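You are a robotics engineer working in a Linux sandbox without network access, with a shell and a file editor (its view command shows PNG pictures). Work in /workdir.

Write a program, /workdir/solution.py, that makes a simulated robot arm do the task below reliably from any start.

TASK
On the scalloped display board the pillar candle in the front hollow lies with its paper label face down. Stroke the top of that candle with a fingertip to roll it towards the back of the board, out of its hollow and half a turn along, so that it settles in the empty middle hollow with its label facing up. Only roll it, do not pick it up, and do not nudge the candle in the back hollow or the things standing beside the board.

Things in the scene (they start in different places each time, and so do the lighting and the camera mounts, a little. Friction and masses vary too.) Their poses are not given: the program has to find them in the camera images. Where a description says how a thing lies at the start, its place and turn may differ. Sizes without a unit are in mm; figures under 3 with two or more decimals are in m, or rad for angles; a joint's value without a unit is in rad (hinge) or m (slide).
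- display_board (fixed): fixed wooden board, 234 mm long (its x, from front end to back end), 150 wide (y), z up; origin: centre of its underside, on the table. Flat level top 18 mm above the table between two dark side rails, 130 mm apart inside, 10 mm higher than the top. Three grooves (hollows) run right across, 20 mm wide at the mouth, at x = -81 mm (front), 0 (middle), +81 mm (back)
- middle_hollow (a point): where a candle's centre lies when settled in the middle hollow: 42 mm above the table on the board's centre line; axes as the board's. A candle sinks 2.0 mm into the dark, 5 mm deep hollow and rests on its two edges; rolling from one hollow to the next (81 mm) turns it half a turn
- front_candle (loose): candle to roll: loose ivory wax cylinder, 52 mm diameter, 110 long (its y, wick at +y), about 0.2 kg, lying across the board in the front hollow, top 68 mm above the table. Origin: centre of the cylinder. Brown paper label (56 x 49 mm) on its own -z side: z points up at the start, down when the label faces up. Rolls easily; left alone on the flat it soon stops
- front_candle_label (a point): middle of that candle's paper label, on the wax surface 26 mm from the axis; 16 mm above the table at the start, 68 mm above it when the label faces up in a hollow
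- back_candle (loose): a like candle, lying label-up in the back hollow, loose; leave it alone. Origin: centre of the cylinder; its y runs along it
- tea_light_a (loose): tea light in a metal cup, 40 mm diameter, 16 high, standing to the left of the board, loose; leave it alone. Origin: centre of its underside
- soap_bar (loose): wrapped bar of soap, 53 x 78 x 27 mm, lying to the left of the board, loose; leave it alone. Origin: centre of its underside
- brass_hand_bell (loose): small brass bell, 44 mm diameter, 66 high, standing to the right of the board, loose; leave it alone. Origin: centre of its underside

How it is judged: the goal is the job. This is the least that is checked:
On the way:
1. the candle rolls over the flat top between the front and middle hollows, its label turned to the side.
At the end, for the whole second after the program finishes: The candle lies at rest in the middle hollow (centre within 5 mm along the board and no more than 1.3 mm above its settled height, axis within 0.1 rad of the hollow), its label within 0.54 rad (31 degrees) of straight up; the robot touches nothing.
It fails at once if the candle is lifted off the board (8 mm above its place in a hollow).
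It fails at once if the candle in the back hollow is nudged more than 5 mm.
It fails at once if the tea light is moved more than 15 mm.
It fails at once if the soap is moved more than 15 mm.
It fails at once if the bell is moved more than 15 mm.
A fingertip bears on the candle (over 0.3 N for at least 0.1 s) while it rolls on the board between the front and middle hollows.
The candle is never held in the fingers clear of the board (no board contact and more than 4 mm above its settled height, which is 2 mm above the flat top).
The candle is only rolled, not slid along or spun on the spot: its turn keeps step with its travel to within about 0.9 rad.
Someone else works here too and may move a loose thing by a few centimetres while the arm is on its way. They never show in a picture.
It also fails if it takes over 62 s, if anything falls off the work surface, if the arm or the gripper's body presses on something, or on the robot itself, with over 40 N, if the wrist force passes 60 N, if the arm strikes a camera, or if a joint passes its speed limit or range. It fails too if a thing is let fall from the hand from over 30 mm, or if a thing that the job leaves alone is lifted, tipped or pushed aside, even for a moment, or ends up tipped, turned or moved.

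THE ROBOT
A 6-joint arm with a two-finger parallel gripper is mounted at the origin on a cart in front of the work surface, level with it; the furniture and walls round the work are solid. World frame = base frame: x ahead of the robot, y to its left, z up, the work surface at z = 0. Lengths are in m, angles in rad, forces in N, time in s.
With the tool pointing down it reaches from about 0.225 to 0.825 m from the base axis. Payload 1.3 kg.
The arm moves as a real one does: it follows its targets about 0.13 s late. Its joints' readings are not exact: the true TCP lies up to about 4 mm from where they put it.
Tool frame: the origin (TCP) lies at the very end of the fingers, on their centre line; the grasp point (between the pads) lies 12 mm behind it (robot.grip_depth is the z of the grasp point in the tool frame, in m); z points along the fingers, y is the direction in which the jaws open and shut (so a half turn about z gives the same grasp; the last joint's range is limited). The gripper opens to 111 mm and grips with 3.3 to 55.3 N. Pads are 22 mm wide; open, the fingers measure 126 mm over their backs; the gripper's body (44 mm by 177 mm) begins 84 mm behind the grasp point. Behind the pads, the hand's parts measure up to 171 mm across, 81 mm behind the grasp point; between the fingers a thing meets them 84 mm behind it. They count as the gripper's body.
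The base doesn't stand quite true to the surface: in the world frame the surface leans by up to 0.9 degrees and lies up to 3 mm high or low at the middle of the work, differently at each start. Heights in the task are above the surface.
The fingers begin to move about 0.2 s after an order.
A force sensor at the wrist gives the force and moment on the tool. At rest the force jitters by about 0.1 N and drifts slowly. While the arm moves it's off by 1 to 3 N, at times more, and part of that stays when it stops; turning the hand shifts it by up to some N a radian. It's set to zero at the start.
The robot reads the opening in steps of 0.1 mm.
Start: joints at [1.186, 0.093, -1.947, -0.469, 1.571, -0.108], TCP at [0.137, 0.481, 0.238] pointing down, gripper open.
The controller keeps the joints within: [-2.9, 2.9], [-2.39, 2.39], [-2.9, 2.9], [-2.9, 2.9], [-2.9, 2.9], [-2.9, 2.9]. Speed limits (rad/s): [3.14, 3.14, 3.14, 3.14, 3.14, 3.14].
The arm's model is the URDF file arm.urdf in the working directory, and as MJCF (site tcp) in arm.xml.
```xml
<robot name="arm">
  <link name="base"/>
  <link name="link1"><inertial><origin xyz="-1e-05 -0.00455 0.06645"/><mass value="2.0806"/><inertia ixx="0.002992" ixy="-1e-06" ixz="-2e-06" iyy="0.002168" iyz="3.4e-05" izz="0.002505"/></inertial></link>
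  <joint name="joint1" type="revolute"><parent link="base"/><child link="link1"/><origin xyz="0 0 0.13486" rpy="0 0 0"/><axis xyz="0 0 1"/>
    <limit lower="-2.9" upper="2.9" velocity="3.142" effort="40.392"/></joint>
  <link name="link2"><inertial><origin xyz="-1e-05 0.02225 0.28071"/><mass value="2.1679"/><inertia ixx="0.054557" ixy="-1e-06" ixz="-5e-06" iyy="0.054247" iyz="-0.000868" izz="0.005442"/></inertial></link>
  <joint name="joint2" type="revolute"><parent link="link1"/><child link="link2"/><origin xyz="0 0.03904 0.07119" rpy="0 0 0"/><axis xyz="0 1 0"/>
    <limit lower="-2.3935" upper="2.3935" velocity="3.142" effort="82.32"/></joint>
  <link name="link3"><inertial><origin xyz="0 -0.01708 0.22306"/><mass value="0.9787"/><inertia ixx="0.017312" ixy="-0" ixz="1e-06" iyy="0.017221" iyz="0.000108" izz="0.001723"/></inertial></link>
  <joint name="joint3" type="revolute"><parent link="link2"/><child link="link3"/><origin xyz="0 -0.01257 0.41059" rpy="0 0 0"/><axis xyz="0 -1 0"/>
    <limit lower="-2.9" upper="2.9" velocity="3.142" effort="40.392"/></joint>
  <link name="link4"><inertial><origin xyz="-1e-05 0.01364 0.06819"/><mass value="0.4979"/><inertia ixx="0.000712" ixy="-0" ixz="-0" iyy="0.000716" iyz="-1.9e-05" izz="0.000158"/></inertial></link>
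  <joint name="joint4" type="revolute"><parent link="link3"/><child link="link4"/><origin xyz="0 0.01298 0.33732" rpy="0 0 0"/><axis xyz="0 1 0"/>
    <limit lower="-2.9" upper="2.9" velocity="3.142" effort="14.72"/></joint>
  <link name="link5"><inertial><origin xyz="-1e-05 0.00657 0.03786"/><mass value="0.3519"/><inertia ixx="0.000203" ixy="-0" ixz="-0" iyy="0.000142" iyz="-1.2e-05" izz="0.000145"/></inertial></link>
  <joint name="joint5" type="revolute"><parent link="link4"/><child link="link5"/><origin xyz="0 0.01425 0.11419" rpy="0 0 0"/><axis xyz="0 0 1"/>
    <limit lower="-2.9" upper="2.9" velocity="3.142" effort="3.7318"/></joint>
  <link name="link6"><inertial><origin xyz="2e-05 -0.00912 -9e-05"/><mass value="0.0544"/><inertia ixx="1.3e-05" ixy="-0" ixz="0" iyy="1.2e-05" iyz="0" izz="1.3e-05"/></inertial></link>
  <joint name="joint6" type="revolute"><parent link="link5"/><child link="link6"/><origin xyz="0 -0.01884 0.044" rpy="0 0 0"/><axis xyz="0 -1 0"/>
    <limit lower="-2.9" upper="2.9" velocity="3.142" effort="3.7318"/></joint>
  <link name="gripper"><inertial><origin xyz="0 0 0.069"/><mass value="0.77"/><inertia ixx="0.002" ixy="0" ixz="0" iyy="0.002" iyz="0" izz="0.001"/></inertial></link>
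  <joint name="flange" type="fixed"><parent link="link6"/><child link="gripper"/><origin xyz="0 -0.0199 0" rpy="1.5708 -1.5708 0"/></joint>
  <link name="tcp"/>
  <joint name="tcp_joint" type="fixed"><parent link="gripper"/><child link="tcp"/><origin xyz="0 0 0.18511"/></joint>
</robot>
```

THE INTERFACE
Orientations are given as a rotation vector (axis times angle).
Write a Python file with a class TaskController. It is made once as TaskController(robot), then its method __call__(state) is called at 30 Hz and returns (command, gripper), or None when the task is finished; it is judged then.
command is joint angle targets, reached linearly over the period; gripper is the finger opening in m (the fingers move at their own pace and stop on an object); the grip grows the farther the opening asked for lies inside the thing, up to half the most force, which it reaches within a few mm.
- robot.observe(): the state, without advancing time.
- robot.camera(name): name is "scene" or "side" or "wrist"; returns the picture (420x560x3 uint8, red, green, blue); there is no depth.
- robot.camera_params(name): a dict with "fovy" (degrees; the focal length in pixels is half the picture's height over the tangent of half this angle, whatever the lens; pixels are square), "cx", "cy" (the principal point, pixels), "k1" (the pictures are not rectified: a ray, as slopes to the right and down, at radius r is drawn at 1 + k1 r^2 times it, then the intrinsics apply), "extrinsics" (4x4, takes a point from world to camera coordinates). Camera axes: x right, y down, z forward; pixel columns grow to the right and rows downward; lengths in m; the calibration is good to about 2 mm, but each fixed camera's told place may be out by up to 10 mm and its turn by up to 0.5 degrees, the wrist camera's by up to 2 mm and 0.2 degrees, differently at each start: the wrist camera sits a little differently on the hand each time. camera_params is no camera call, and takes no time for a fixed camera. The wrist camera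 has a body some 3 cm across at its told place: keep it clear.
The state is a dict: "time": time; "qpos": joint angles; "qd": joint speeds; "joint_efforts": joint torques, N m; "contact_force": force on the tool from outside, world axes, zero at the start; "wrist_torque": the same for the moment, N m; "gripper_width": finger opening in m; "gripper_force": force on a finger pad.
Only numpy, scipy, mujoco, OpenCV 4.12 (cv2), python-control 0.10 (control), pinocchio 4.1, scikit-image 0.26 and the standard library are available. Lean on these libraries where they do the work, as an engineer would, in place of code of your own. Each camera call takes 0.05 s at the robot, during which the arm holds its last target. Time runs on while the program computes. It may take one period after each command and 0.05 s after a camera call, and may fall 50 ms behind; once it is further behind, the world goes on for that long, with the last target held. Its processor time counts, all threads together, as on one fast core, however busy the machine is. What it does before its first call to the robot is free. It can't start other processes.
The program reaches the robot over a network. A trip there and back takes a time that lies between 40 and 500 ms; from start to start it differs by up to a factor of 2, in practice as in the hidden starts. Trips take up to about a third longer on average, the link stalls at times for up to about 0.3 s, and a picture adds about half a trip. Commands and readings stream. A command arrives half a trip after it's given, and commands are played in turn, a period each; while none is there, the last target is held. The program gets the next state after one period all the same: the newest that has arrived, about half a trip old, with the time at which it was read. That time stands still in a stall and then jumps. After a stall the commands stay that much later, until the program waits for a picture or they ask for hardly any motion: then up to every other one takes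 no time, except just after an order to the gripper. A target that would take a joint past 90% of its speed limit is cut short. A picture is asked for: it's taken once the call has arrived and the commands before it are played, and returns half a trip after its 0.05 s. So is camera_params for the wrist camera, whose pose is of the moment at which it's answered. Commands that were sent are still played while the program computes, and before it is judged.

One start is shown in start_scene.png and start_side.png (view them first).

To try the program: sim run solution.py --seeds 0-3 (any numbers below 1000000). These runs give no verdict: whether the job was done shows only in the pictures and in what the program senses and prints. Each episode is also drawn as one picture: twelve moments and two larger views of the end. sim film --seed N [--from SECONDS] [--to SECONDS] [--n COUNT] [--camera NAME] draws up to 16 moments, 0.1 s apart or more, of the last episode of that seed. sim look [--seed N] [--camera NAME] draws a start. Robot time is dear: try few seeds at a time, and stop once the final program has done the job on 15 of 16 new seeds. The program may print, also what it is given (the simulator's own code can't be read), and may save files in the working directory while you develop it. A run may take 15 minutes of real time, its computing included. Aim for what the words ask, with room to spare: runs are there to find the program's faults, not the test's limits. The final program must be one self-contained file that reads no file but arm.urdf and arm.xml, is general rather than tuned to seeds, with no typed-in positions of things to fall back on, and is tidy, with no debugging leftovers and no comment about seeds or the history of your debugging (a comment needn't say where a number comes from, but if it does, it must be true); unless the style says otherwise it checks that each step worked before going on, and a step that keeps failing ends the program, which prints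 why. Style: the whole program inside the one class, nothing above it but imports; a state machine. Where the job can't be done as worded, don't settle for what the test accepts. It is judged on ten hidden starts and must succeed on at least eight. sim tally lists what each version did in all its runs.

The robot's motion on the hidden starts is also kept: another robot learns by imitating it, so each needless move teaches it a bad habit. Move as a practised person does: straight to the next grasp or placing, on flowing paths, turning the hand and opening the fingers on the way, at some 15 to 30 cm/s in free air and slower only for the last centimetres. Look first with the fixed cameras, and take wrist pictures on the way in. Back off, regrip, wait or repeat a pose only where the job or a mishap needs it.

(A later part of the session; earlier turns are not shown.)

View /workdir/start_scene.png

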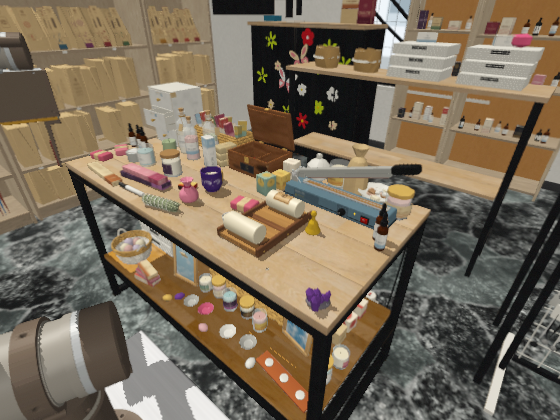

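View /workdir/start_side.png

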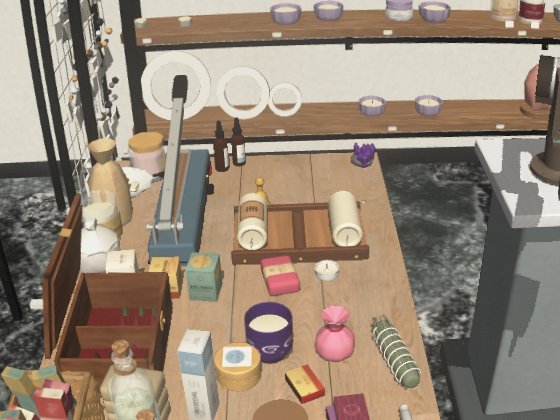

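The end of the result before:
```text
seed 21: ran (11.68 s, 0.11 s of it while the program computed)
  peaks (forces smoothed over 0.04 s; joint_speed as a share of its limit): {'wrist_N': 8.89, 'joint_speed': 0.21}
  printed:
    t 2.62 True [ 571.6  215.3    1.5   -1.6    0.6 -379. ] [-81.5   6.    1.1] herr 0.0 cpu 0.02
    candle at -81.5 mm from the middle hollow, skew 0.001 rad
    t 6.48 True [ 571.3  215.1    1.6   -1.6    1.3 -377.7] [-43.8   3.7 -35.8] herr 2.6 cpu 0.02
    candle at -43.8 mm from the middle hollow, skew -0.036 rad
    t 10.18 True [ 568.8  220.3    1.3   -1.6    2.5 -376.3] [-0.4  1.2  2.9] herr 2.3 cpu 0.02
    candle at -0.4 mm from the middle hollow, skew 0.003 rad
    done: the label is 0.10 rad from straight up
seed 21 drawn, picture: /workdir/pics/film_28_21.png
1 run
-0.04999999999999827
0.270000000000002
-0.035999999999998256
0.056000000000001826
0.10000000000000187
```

```bash
cd /workdir; sed -n 1,200p solution.py; sim run solution.py --seeds 100-103 | grep -v drawn;  sim run solution.py --seeds 104-107 | grep -v drawn
```

```text
import cv2
import mujoco
import numpy as np
from scipy.ndimage import gaussian_filter1d
from scipy.optimize import approx_fprime
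from scipy.spatial.transform import Rotation


class TaskController:
    """Rolls the front candle into the middle hollow by stroking its top.

    A fingertip that does not slip is carried round with the wax, so it stays
    near the top for only a quarter turn: the job takes two strokes.

        locate -> approach -> find_board -> reach -> touch -> stroke -> release
                                              ^                           |
                                              +-------- inspect <---------+
                                                           |
                                                          end

    Each state is a method that returns the next state. A state may queue TCP
    poses, which are played, one a period, before the next state runs.
    Board coordinates: x towards the back, y to the left, z up from the table.
    """

    DT = 1 / 30
    RADIUS = 0.026          # candle
    BOARD_TOP = 0.018
    PITCH = 0.081           # from one hollow to the next
    MOUTH = 0.010           # half the width of a hollow
    LABEL_ARC = 1.0         # half the angle that the label covers
    TIP = 0.0055            # half the length of the fingertip's flat
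    FINGER_GAP = 0.001

    RAIL, HOLLOW, CANDLE, BACK_CANDLE = range(4)    # parts of the edge model

    LOOK_FROM = (-0.095, 0.0, 0.14)
    LONGEST_ROLL = 0.052    # candle travel in one stroke
    STOP_SHORT = 0.003      # the last stroke ends this far from the hollow's middle
    STANDOFF = 0.005        # the slow part of a touch starts this far above the wax
    TOUCH_SPEED = 0.012
    LEAD = 0.006            # furthest the target may run below the arm in a touch
    TOUCH_FORCE = 2.0
    PRESS_FORCE = 5.0
    FORCE_LIMIT = 25.0
    STIFFNESS = 3000.0      # of the arm, vertically, N/m
    FORCE_GAIN = 1.5        # 1/s
    SETTLE = 0.13           # the arm's lag, waited out before a wrist picture
    MAX_STROKES = 6
    MAX_LOOKS = 3

    def __init__(self, robot):
        self.robot = robot
        self.model = mujoco.MjModel.from_xml_path("arm.xml")
        self.data = mujoco.MjData(self.model)
        self.template_points, self.template_looks = self.board_template()
        self.state = self.locate
        self.sensed = None
        self.q = None               # last joint targets
        self.queue = []             # TCP poses still to be played
        self.wrist_lens = None
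        self.tool_to_camera = None
        self.board = None           # x, y, z, roll, pitch, yaw in the world
        self.candle = np.array([-self.PITCH, 0.0, 0.0])     # x, y, yaw on the board
        self.height_error = 0.0     # felt height of the wax less its seen height
        self.roll = 0.0             # candle travel planned for this stroke
        self.tick = 0               # periods into the stroke
        self.offset = 0.0           # commanded height over the stroke's path
        self.free_forces = []       # vertical force readings before the touch
        self.strokes = 0
        self.bad_looks = 0

    def __call__(self, state):
        self.sensed = state
        if self.q is None:
            self.q = np.array(state["qpos"])
        while not self.queue:
            if self.state is None:
                return None
            self.state = self.state()
        self.q = self.inverse(*self.queue.pop(0))
        return self.q, self.FINGER_GAP

    # ------------------------------------------------------------------ states

    def locate(self):
        """Find the board roughly, with the fixed cameras."""
        found = []
        for name in ("side", "scene"):
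            view = self.robot.camera(name), self.robot.camera_params(name)
            if found:
                score, pose = self.match_board(view, found[0], (0.05, 0.05, 0.17))
            else:
                score, pose = self.match_board(view, (0.525, 0, 0), (0.3, 0.36, 1.05))
            if score > 0.72:
                found.append(pose)
        if not found:
            return self.look_again(self.locate, "the fixed cameras do not show the board")
        x, y, yaw = np.mean(found, axis=0)
        self.board = np.array([x, y, 0, 0, 0, yaw])
        self.wrist_lens = self.robot.camera_params("wrist")
        self.tool_to_camera = self.wrist_lens["extrinsics"] @ self.tool_to_world()
        self.bad_looks = 0
        return self.approach

    def approach(self):
        """Swing over the clutter and come down above the front candle."""
        start, goal = self.target(), np.array(self.LOOK_FROM)
        over = np.array([goal[0], goal[1], max(start[2], goal[2])])
        self.glide([over, goal], 0.3 + np.linalg.norm(goal - start) / 0.24)
        self.hold(self.SETTLE)
        return self.find_board

    def find_board(self):
        """Measure the board and the candle with the wrist camera."""
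        view = self.wrist_view()
        score, (x, y, yaw) = self.match_board(view, self.board[[0, 1, 5]], (0.04, 0.04, 0.17))
        if score < 0.5 or not self.measure(view, np.array([x, y, 0, 0, 0, yaw]), first=True):
            return self.look_again(self.find_board, "the wrist camera does not show the board")
        return self.plan_stroke(view)

    def inspect(self):
        """See where the last stroke has left the candle."""
        view = self.wrist_view()
        if not self.measure(view, self.board, first=False):
            return self.look_again(self.inspect, "the wrist camera does not show the candle")
        return self.plan_stroke(view)

    def plan_stroke(self, view):
        """Finish if the candle is home, or choose how far the next stroke rolls it."""
        self.bad_looks = 0
        x, _, yaw = self.candle
        print(f"candle at {x * 1000:.1f} mm from the middle hollow, skew {yaw:.3f} rad")
        if abs(x) < 0.004 and abs(yaw) < 0.07:
            tilt = self.label_tilt(view)
            if tilt is None or abs(tilt) > 0.5:
                return self.stop("the candle is in the middle hollow, but its label is not up")
            print(f"done: the label is {tilt:.2f} rad from straight up")
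            return None
        if self.strokes == self.MAX_STROKES:
            return self.stop("stroking does not bring the candle into the middle hollow")
        self.strokes += 1
        if abs(x) > self.LONGEST_ROLL:
            travel = abs(x) / np.ceil(abs(x) / self.LONGEST_ROLL)
        else:
            # Its own weight seats the candle; stroking on in the hollow would spin it.
            travel = max(abs(x) - self.STOP_SHORT, self.STOP_SHORT)
        self.roll = np.copysign(travel, -x)
        return self.reach

    def reach(self):
        """Bring the fingertip to just above where the stroke begins."""
        start = self.target()
        standoff = self.STANDOFF if self.strokes == 1 else self.STANDOFF / 2
        goal = self.stroke_point(0) + [0, 0, self.height_error + standoff]
        over = np.array([goal[0], goal[1], (start[2] + goal[2]) / 2])
        self.glide([over, goal], 0.25 + np.linalg.norm(goal - start) / 0.15, self.TOUCH_SPEED)
        self.free_forces = [self.sensed["contact_force"][2]]
        return self.touch

    def touch(self):
        """Go down slowly until the wax is felt."""
        wax = self.stroke_point(0)[2]
        height = self.to_board(self.forward(self.sensed["qpos"])[0])[2]
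        if self.load() > self.TOUCH_FORCE and height < wax + 0.008:
            self.height_error = height - wax
            self.offset = self.target()[2] - wax
            self.tick = 0
            return self.stroke
        if self.target()[2] < wax - 0.012:
            print("the candle was not felt where it was seen")
            return self.release
        self.free_forces.append(self.sensed["contact_force"][2])
        point = self.target()
        if point[2] > height - self.LEAD:
            point[2] -= self.TOUCH_SPEED * self.DT
        self.send(point)
        return self.touch

    def stroke(self):
        """Follow the rolling wax, keeping a light press on it."""
        if self.load() > self.FORCE_LIMIT:
            print("the candle resists")
            return self.release
        ticks = round((0.5 + abs(self.roll) / 0.045) / self.DT)
        self.tick += 1
        self.offset += self.FORCE_GAIN * self.DT * (self.load() - self.PRESS_FORCE) / self.STIFFNESS
        self.offset = max(self.offset, self.height_error - 0.007)
        self.send(self.stroke_point(self.ease(self.tick / ticks)) + [0, 0, self.offset])
        return self.stroke if self.tick < ticks else self.release

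    def release(self):
        """Lift off the wax and arc back over it, to where the camera sees the candle."""
        start = self.target()
        top = self.BOARD_TOP + 2 * self.RADIUS + self.height_error
        behind = self.candle[0] + self.roll - 0.02
        # Leaving with a little follow-through keeps the tip from dragging the candle back.
        beyond = start[0] + 0.008 * np.sign(self.roll)
        self.glide([[beyond, start[1], top + 0.008], [beyond, start[1], top + 0.03],
                    [behind, start[1], top + 0.022]], 0.9)
seed 100: ran (11.88 s, 0.11 s of it while the program computed)
  peaks (forces smoothed over 0.04 s; joint_speed as a share of its limit): {'wrist_N': 10.17, 'joint_speed': 0.22}
  printed:
    candle at -81.5 mm from the middle hollow, skew -0.003 rad
    candle at -42.8 mm from the middle hollow, skew -0.015 rad
    candle at -0.6 mm from the middle hollow, skew -0.009 rad
    done: the label is 0.01 rad from straight up
seed 101: ran (11.83 s, 0.11 s of it while the program computed)
  peaks (forces smoothed over 0.04 s; joint_speed as a share of its limit): {'wrist_N': 12.47, 'joint_speed': 0.24}
  printed:
    candle at -81.4 mm from the middle hollow, skew 0.001 rad
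    candle at -44.2 mm from the middle hollow, skew -0.002 rad
    candle at -0.7 mm from the middle hollow, skew -0.003 rad
    done: the label is -0.05 rad from straight up
seed 102: ran (11.64 s, 0.11 s of it while the program computed)
  peaks (forces smoothed over 0.04 s; joint_speed as a share of its limit): {'wrist_N': 10.2, 'joint_speed': 0.21}
  printed:
    candle at -81.3 mm from the middle hollow, skew -0.001 rad
    candle at -42.3 mm from the middle hollow, skew -0.019 rad
    candle at -0.2 mm from the middle hollow, skew -0.005 rad
    done: the label is 0.05 rad from straight up
seed 103: ran (11.95 s, 0.12 s of it while the program computed)
  peaks (forces smoothed over 0.04 s; joint_speed as a share of its limit): {'wrist_N': 8.72, 'joint_speed': 0.25}
  printed:
    candle at -81.2 mm from the middle hollow, skew -0.002 rad
    candle at -44.2 mm from the middle hollow, skew -0.002 rad
    candle at -0.3 mm from the middle hollow, skew -0.002 rad
    done: the label is -0.03 rad from straight up
4 run
seed 104: ran (11.78 s, 0.11 s of it while the program computed)
  peaks (forces smoothed over 0.04 s; joint_speed as a share of its limit): {'wrist_N': 9.55, 'joint_speed': 0.22}
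  printed:
    candle at -81.3 mm from the middle hollow, skew 0.002 rad
    candle at -42.4 mm from the middle hollow, skew -0.021 rad
    candle at -0.3 mm from the middle hollow, skew -0.001 rad
    done: the label is 0.07 rad from straight up
seed 105: ran (11.73 s, 0.11 s of it while the program computed)
  peaks (forces smoothed over 0.04 s; joint_speed as a share of its limit): {'wrist_N': 9.89, 'joint_speed': 0.24}
  printed:
    candle at -81.3 mm from the middle hollow, skew -0.003 rad
    candle at -42.7 mm from the middle hollow, skew -0.003 rad
    candle at -0.3 mm from the middle hollow, skew -0.000 rad
    done: the label is -0.01 rad from straight up
seed 106: ran (12.08 s, 0.11 s of it while the program computed)
  peaks (forces smoothed over 0.04 s; joint_speed as a share of its limit): {'wrist_N': 9.65, 'joint_speed': 0.25}
  printed:
    candle at -81.5 mm from the middle hollow, skew 0.001 rad
    candle at -43.1 mm from the middle hollow, skew 0.002 rad
    candle at -0.5 mm from the middle hollow, skew -0.004 rad
    done: the label is -0.05 rad from straight up
seed 107: ran (12.11 s, 0.11 s of it while the program computed)
  peaks (forces smoothed over 0.04 s; joint_speed as a share of its limit): {'wrist_N': 10.56, 'joint_speed': 0.25}
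  printed:
    candle at -81.5 mm from the middle hollow, skew -0.003 rad
    candle at -43.6 mm from the middle hollow, skew -0.006 rad
    candle at -0.4 mm from the middle hollow, skew -0.004 rad
    done: the label is 0.01 rad from straight up
4 run
```

```bash
cd /workdir; sim run solution.py --seeds 108-111 | grep -v drawn;  sim run solution.py --seeds 112-115 | grep -v drawn; sim tally; python3 - <<'E'
import cv2,glob,numpy as np
ims=[cv2.resize(cv2.imread(glob.glob('pics/film_*_%d.png'%s)[0])[675:,:600],(480,360)) for s in range(100,116)]
cv2.imwrite('w.png',np.vstack([np.hstack(ims[i:i+4]) for i in range(0,16,4)]))
E
sim film --seed 115 --from 4 --to 11 --n 16 --camera side
```

View /workdir/w.png

```text
seed 108: ran (12.08 s, 0.11 s of it while the program computed)
  peaks (forces smoothed over 0.04 s; joint_speed as a share of its limit): {'wrist_N': 10.17, 'joint_speed': 0.24}
  printed:
    candle at -81.2 mm from the middle hollow, skew -0.001 rad
    candle at -43.4 mm from the middle hollow, skew -0.017 rad
    candle at -0.2 mm from the middle hollow, skew -0.002 rad
    done: the label is 0.05 rad from straight up
seed 109: ran (11.58 s, 0.11 s of it while the program computed)
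  peaks (forces smoothed over 0.04 s; joint_speed as a share of its limit): {'wrist_N': 9.78, 'joint_speed': 0.23}
  printed:
    candle at -81.5 mm from the middle hollow, skew -0.009 rad
    candle at -43.5 mm from the middle hollow, skew -0.002 rad
    candle at -0.5 mm from the middle hollow, skew -0.007 rad
    done: the label is -0.03 rad from straight up
seed 110: ran (12.04 s, 0.12 s of it while the program computed)
  peaks (forces smoothed over 0.04 s; joint_speed as a share of its limit): {'wrist_N': 9.87, 'joint_speed': 0.23}
  printed:
    candle at -81.3 mm from the middle hollow, skew -0.002 rad
    candle at -44.3 mm from the middle hollow, skew 0.001 rad
    candle at -0.3 mm from the middle hollow, skew 0.002 rad
    done: the label is -0.03 rad from straight up
seed 111: ran (11.96 s, 0.11 s of it while the program computed)
  peaks (forces smoothed over 0.04 s; joint_speed as a share of its limit): {'wrist_N': 9.86, 'joint_speed': 0.25}
  printed:
    candle at -81.6 mm from the middle hollow, skew -0.002 rad
    candle at -42.8 mm from the middle hollow, skew -0.001 rad
    candle at -0.3 mm from the middle hollow, skew -0.001 rad
    done: the label is 0.01 rad from straight up
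4 run
seed 112: ran (12.31 s, 0.11 s of it while the program computed)
  peaks (forces smoothed over 0.04 s; joint_speed as a share of its limit): {'wrist_N': 9.92, 'joint_speed': 0.26}
  printed:
    candle at -81.3 mm from the middle hollow, skew -0.004 rad
    candle at -43.4 mm from the middle hollow, skew -0.000 rad
    candle at -0.5 mm from the middle hollow, skew -0.001 rad
    done: the label is -0.01 rad from straight up
seed 113: ran (11.82 s, 0.11 s of it while the program computed)
  peaks (forces smoothed over 0.04 s; joint_speed as a share of its limit): {'wrist_N': 9.08, 'joint_speed': 0.25}
  printed:
    candle at -81.3 mm from the middle hollow, skew 0.003 rad
    candle at -42.8 mm from the middle hollow, skew 0.001 rad
    candle at -0.4 mm from the middle hollow, skew -0.000 rad
    done: the label is -0.01 rad from straight up
seed 114: ran (11.87 s, 0.11 s of it while the program computed)
  peaks (forces smoothed over 0.04 s; joint_speed as a share of its limit): {'wrist_N': 9.9, 'joint_speed': 0.23}
  printed:
    candle at -81.4 mm from the middle hollow, skew -0.003 rad
    candle at -43.4 mm from the middle hollow, skew 0.001 rad
    candle at -0.6 mm from the middle hollow, skew -0.004 rad
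    done: the label is -0.05 rad from straight up
seed 115: ran (12.05 s, 0.12 s of it while the program computed)
  peaks (forces smoothed over 0.04 s; joint_speed as a share of its limit): {'wrist_N': 9.44, 'joint_speed': 0.25}
  printed:
    candle at -81.5 mm from the middle hollow, skew -0.001 rad
    candle at -42.9 mm from the middle hollow, skew -0.010 rad
    candle at -0.5 mm from the middle hollow, skew -0.003 rad
    done: the label is 0.01 rad from straight up
4 run
version 1, grab.py: 4 runs, on seeds 0-3; peak wrist force 2 N, highest fall 0 mm, largest shift of a thing to be left alone 0 mm
version 2, grab.py: 8 runs, on seeds 4-11; peak wrist force 2 N, highest fall 0 mm, largest shift of a thing to be left alone 0 mm
version 3, e1.py: 4 runs, on seeds 0-3; peak wrist force 2 N, highest fall 0 mm, largest shift of a thing to be left alone 0 mm
version 4, e2.py: 2 runs, on seeds 0-1; peak wrist force 13 N, highest fall 0 mm, largest shift of a thing to be left alone 0 mm
version 5, dev.py: 2 runs, on seeds 0-1; peak wrist force 15 N, highest fall 0 mm, largest shift of a thing to be left alone 0 mm
version 6, dev.py: 3 runs, on seeds 1-3; peak wrist force 12 N, highest fall 0 mm, largest shift of a thing to be left alone 0 mm
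version 7, dev.py: 4 runs, on seeds 20-23; peak wrist force 10 N, highest fall 0 mm, largest shift of a thing to be left alone 0 mm
version 8, dev.py: 1 runs, on seeds 21; peak wrist force 9 N, highest fall 0 mm, largest shift of a thing to be left alone 0 mm
version 9, solution.py as it stands: 16 runs, on seeds 100-115; peak wrist force 12 N, highest fall 0 mm, largest shift of a thing to be left alone 0 mm
picture: /workdir/pics/part_0_115.png
```

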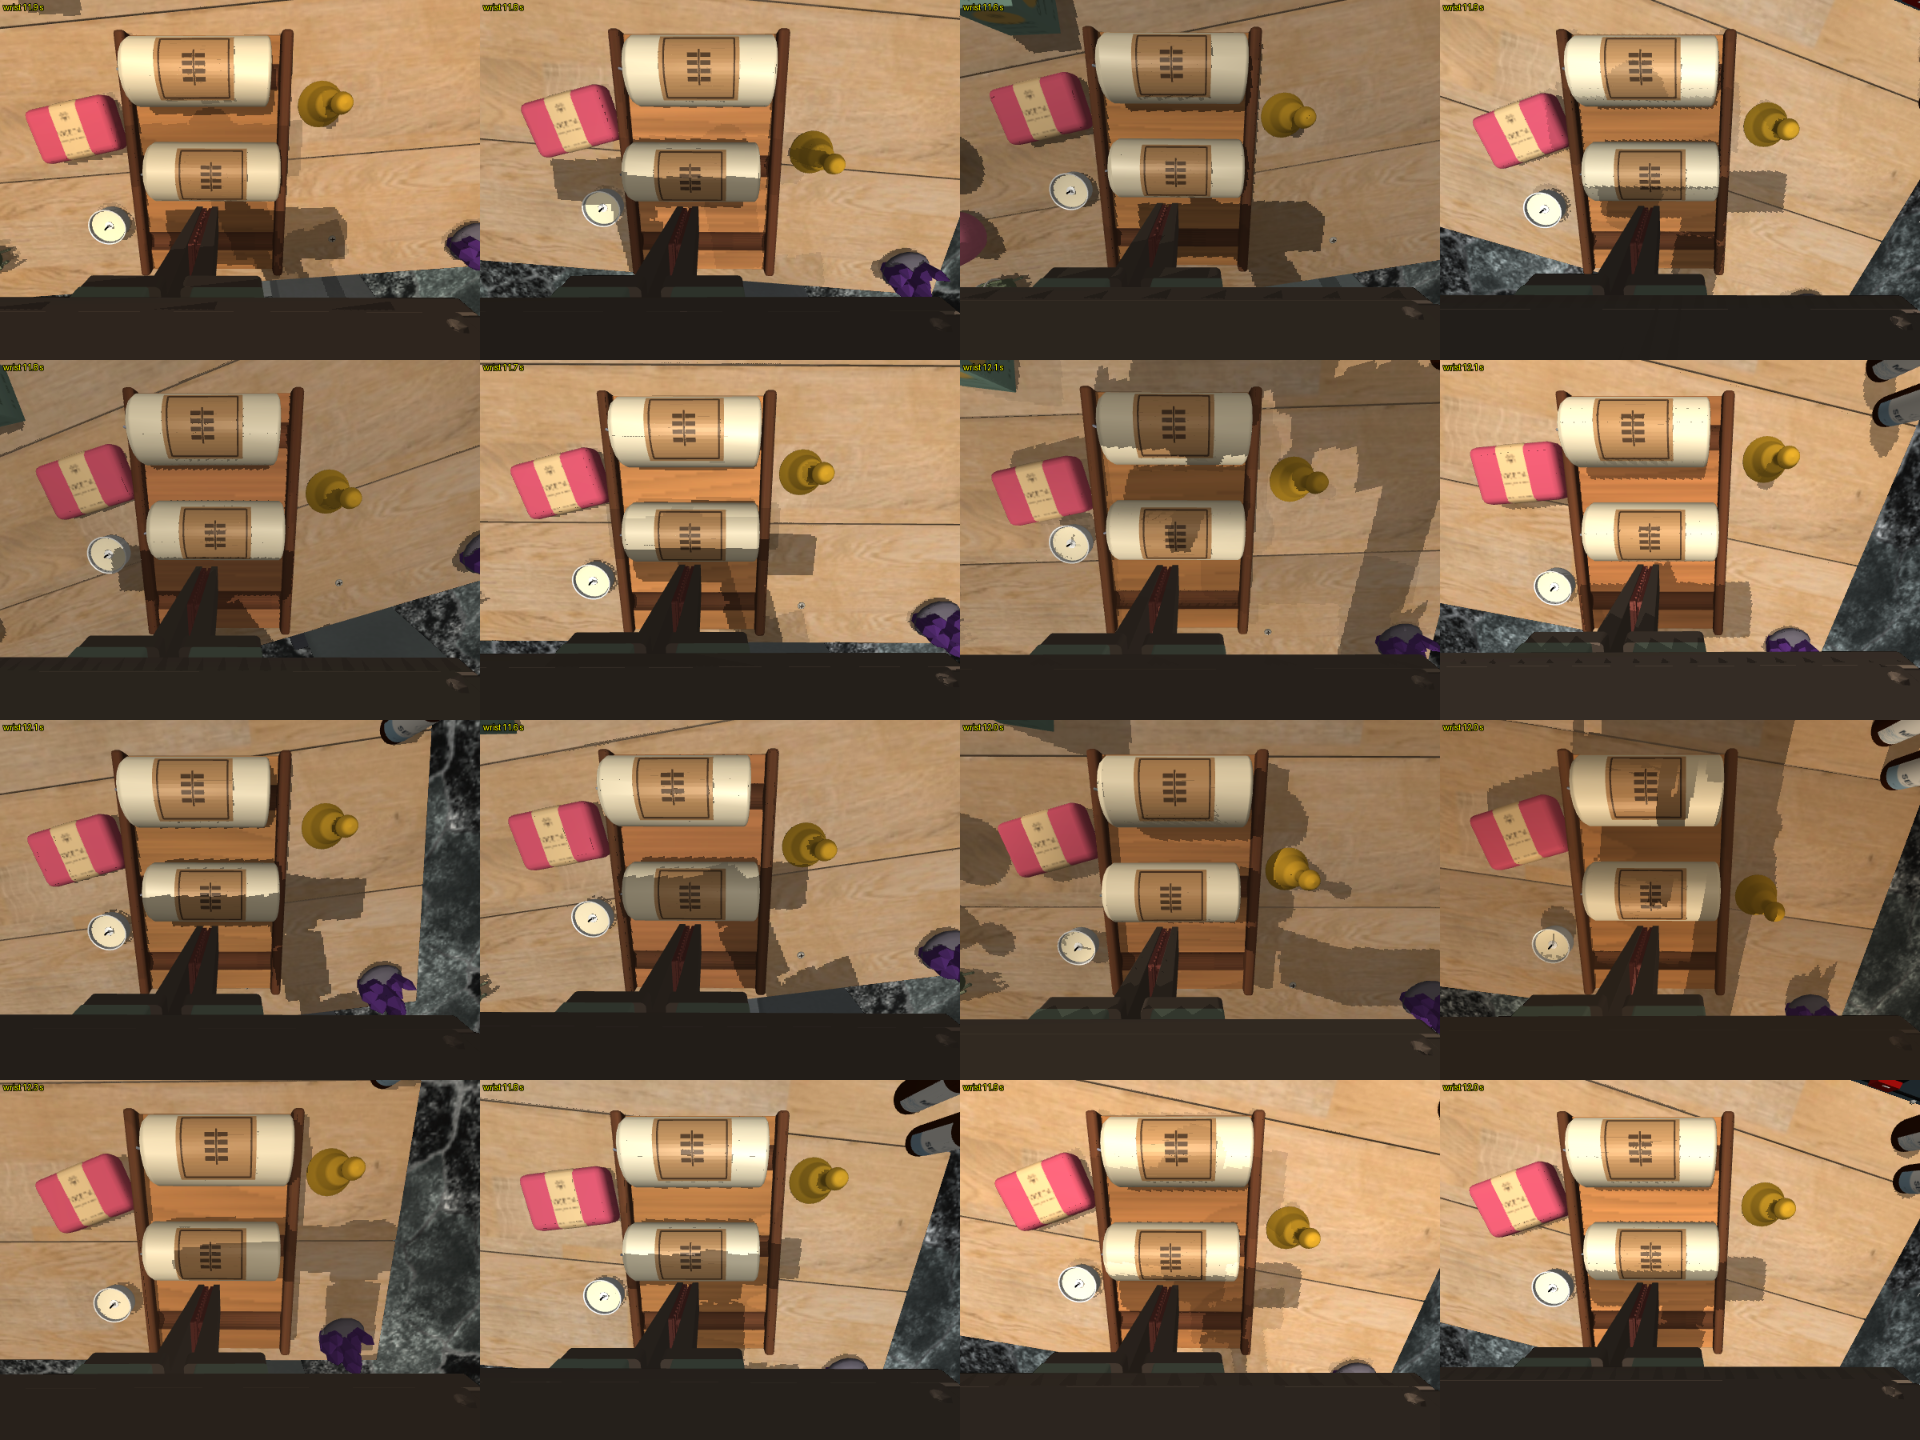

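View /workdir/pics/part_0_115.png

```bash
cd /workdir; mkdir -p scratch; mv c.py c2.py e1.py e2.py fit.py grab.py j.py off.py pl.py u.py v.py w.py dev.py *.txt v.png w.png d one scratch/; rm -rf __pycache__; ls; grep -n "seed\|pickle\|quality" solution.py; sim tally | tail -1
```

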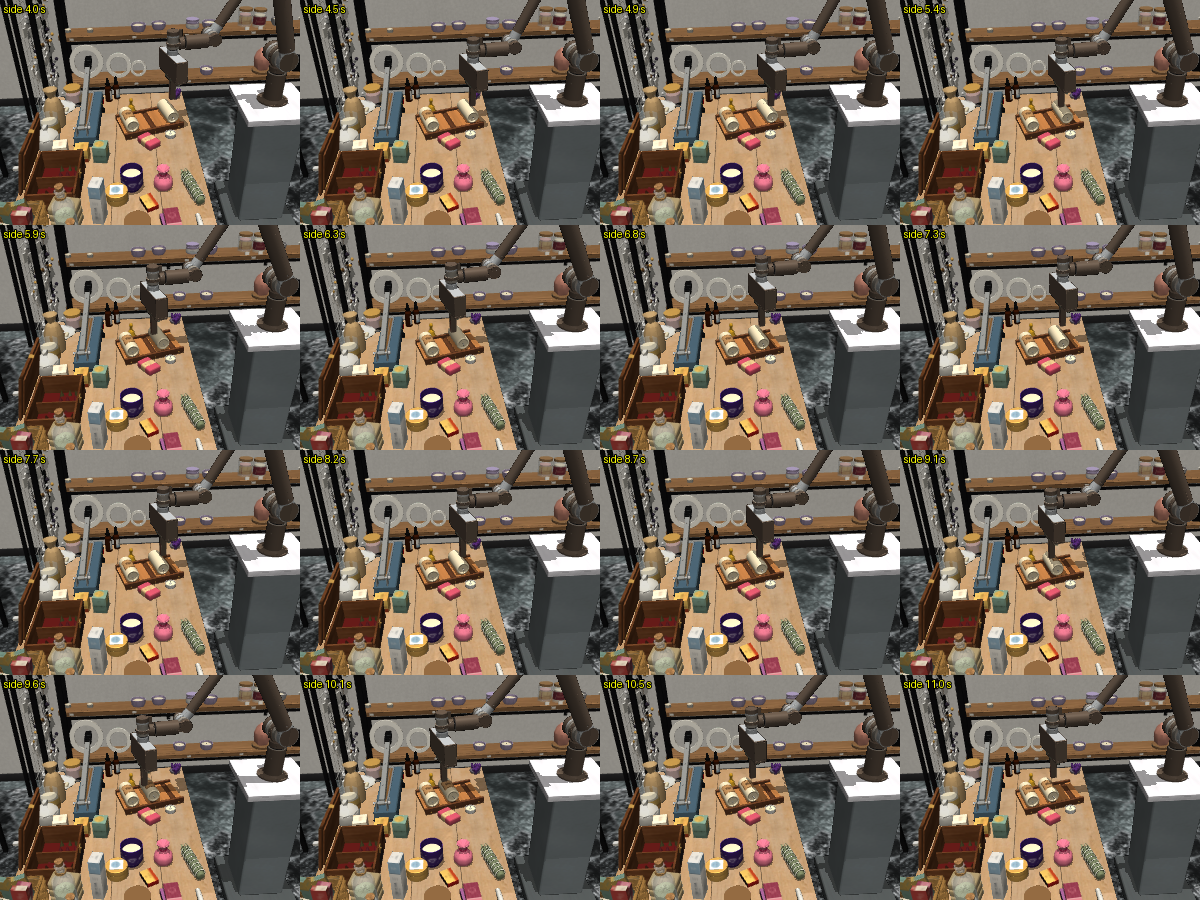

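```text
arm.urdf
arm.xml
pics
scratch
solution.py
start_scene.png
start_side.png
version 9, solution.py as it stands: 16 runs, on seeds 100-115; peak wrist force 12 N, highest fall 0 mm, largest shift of a thing to be left alone 0 mm
```

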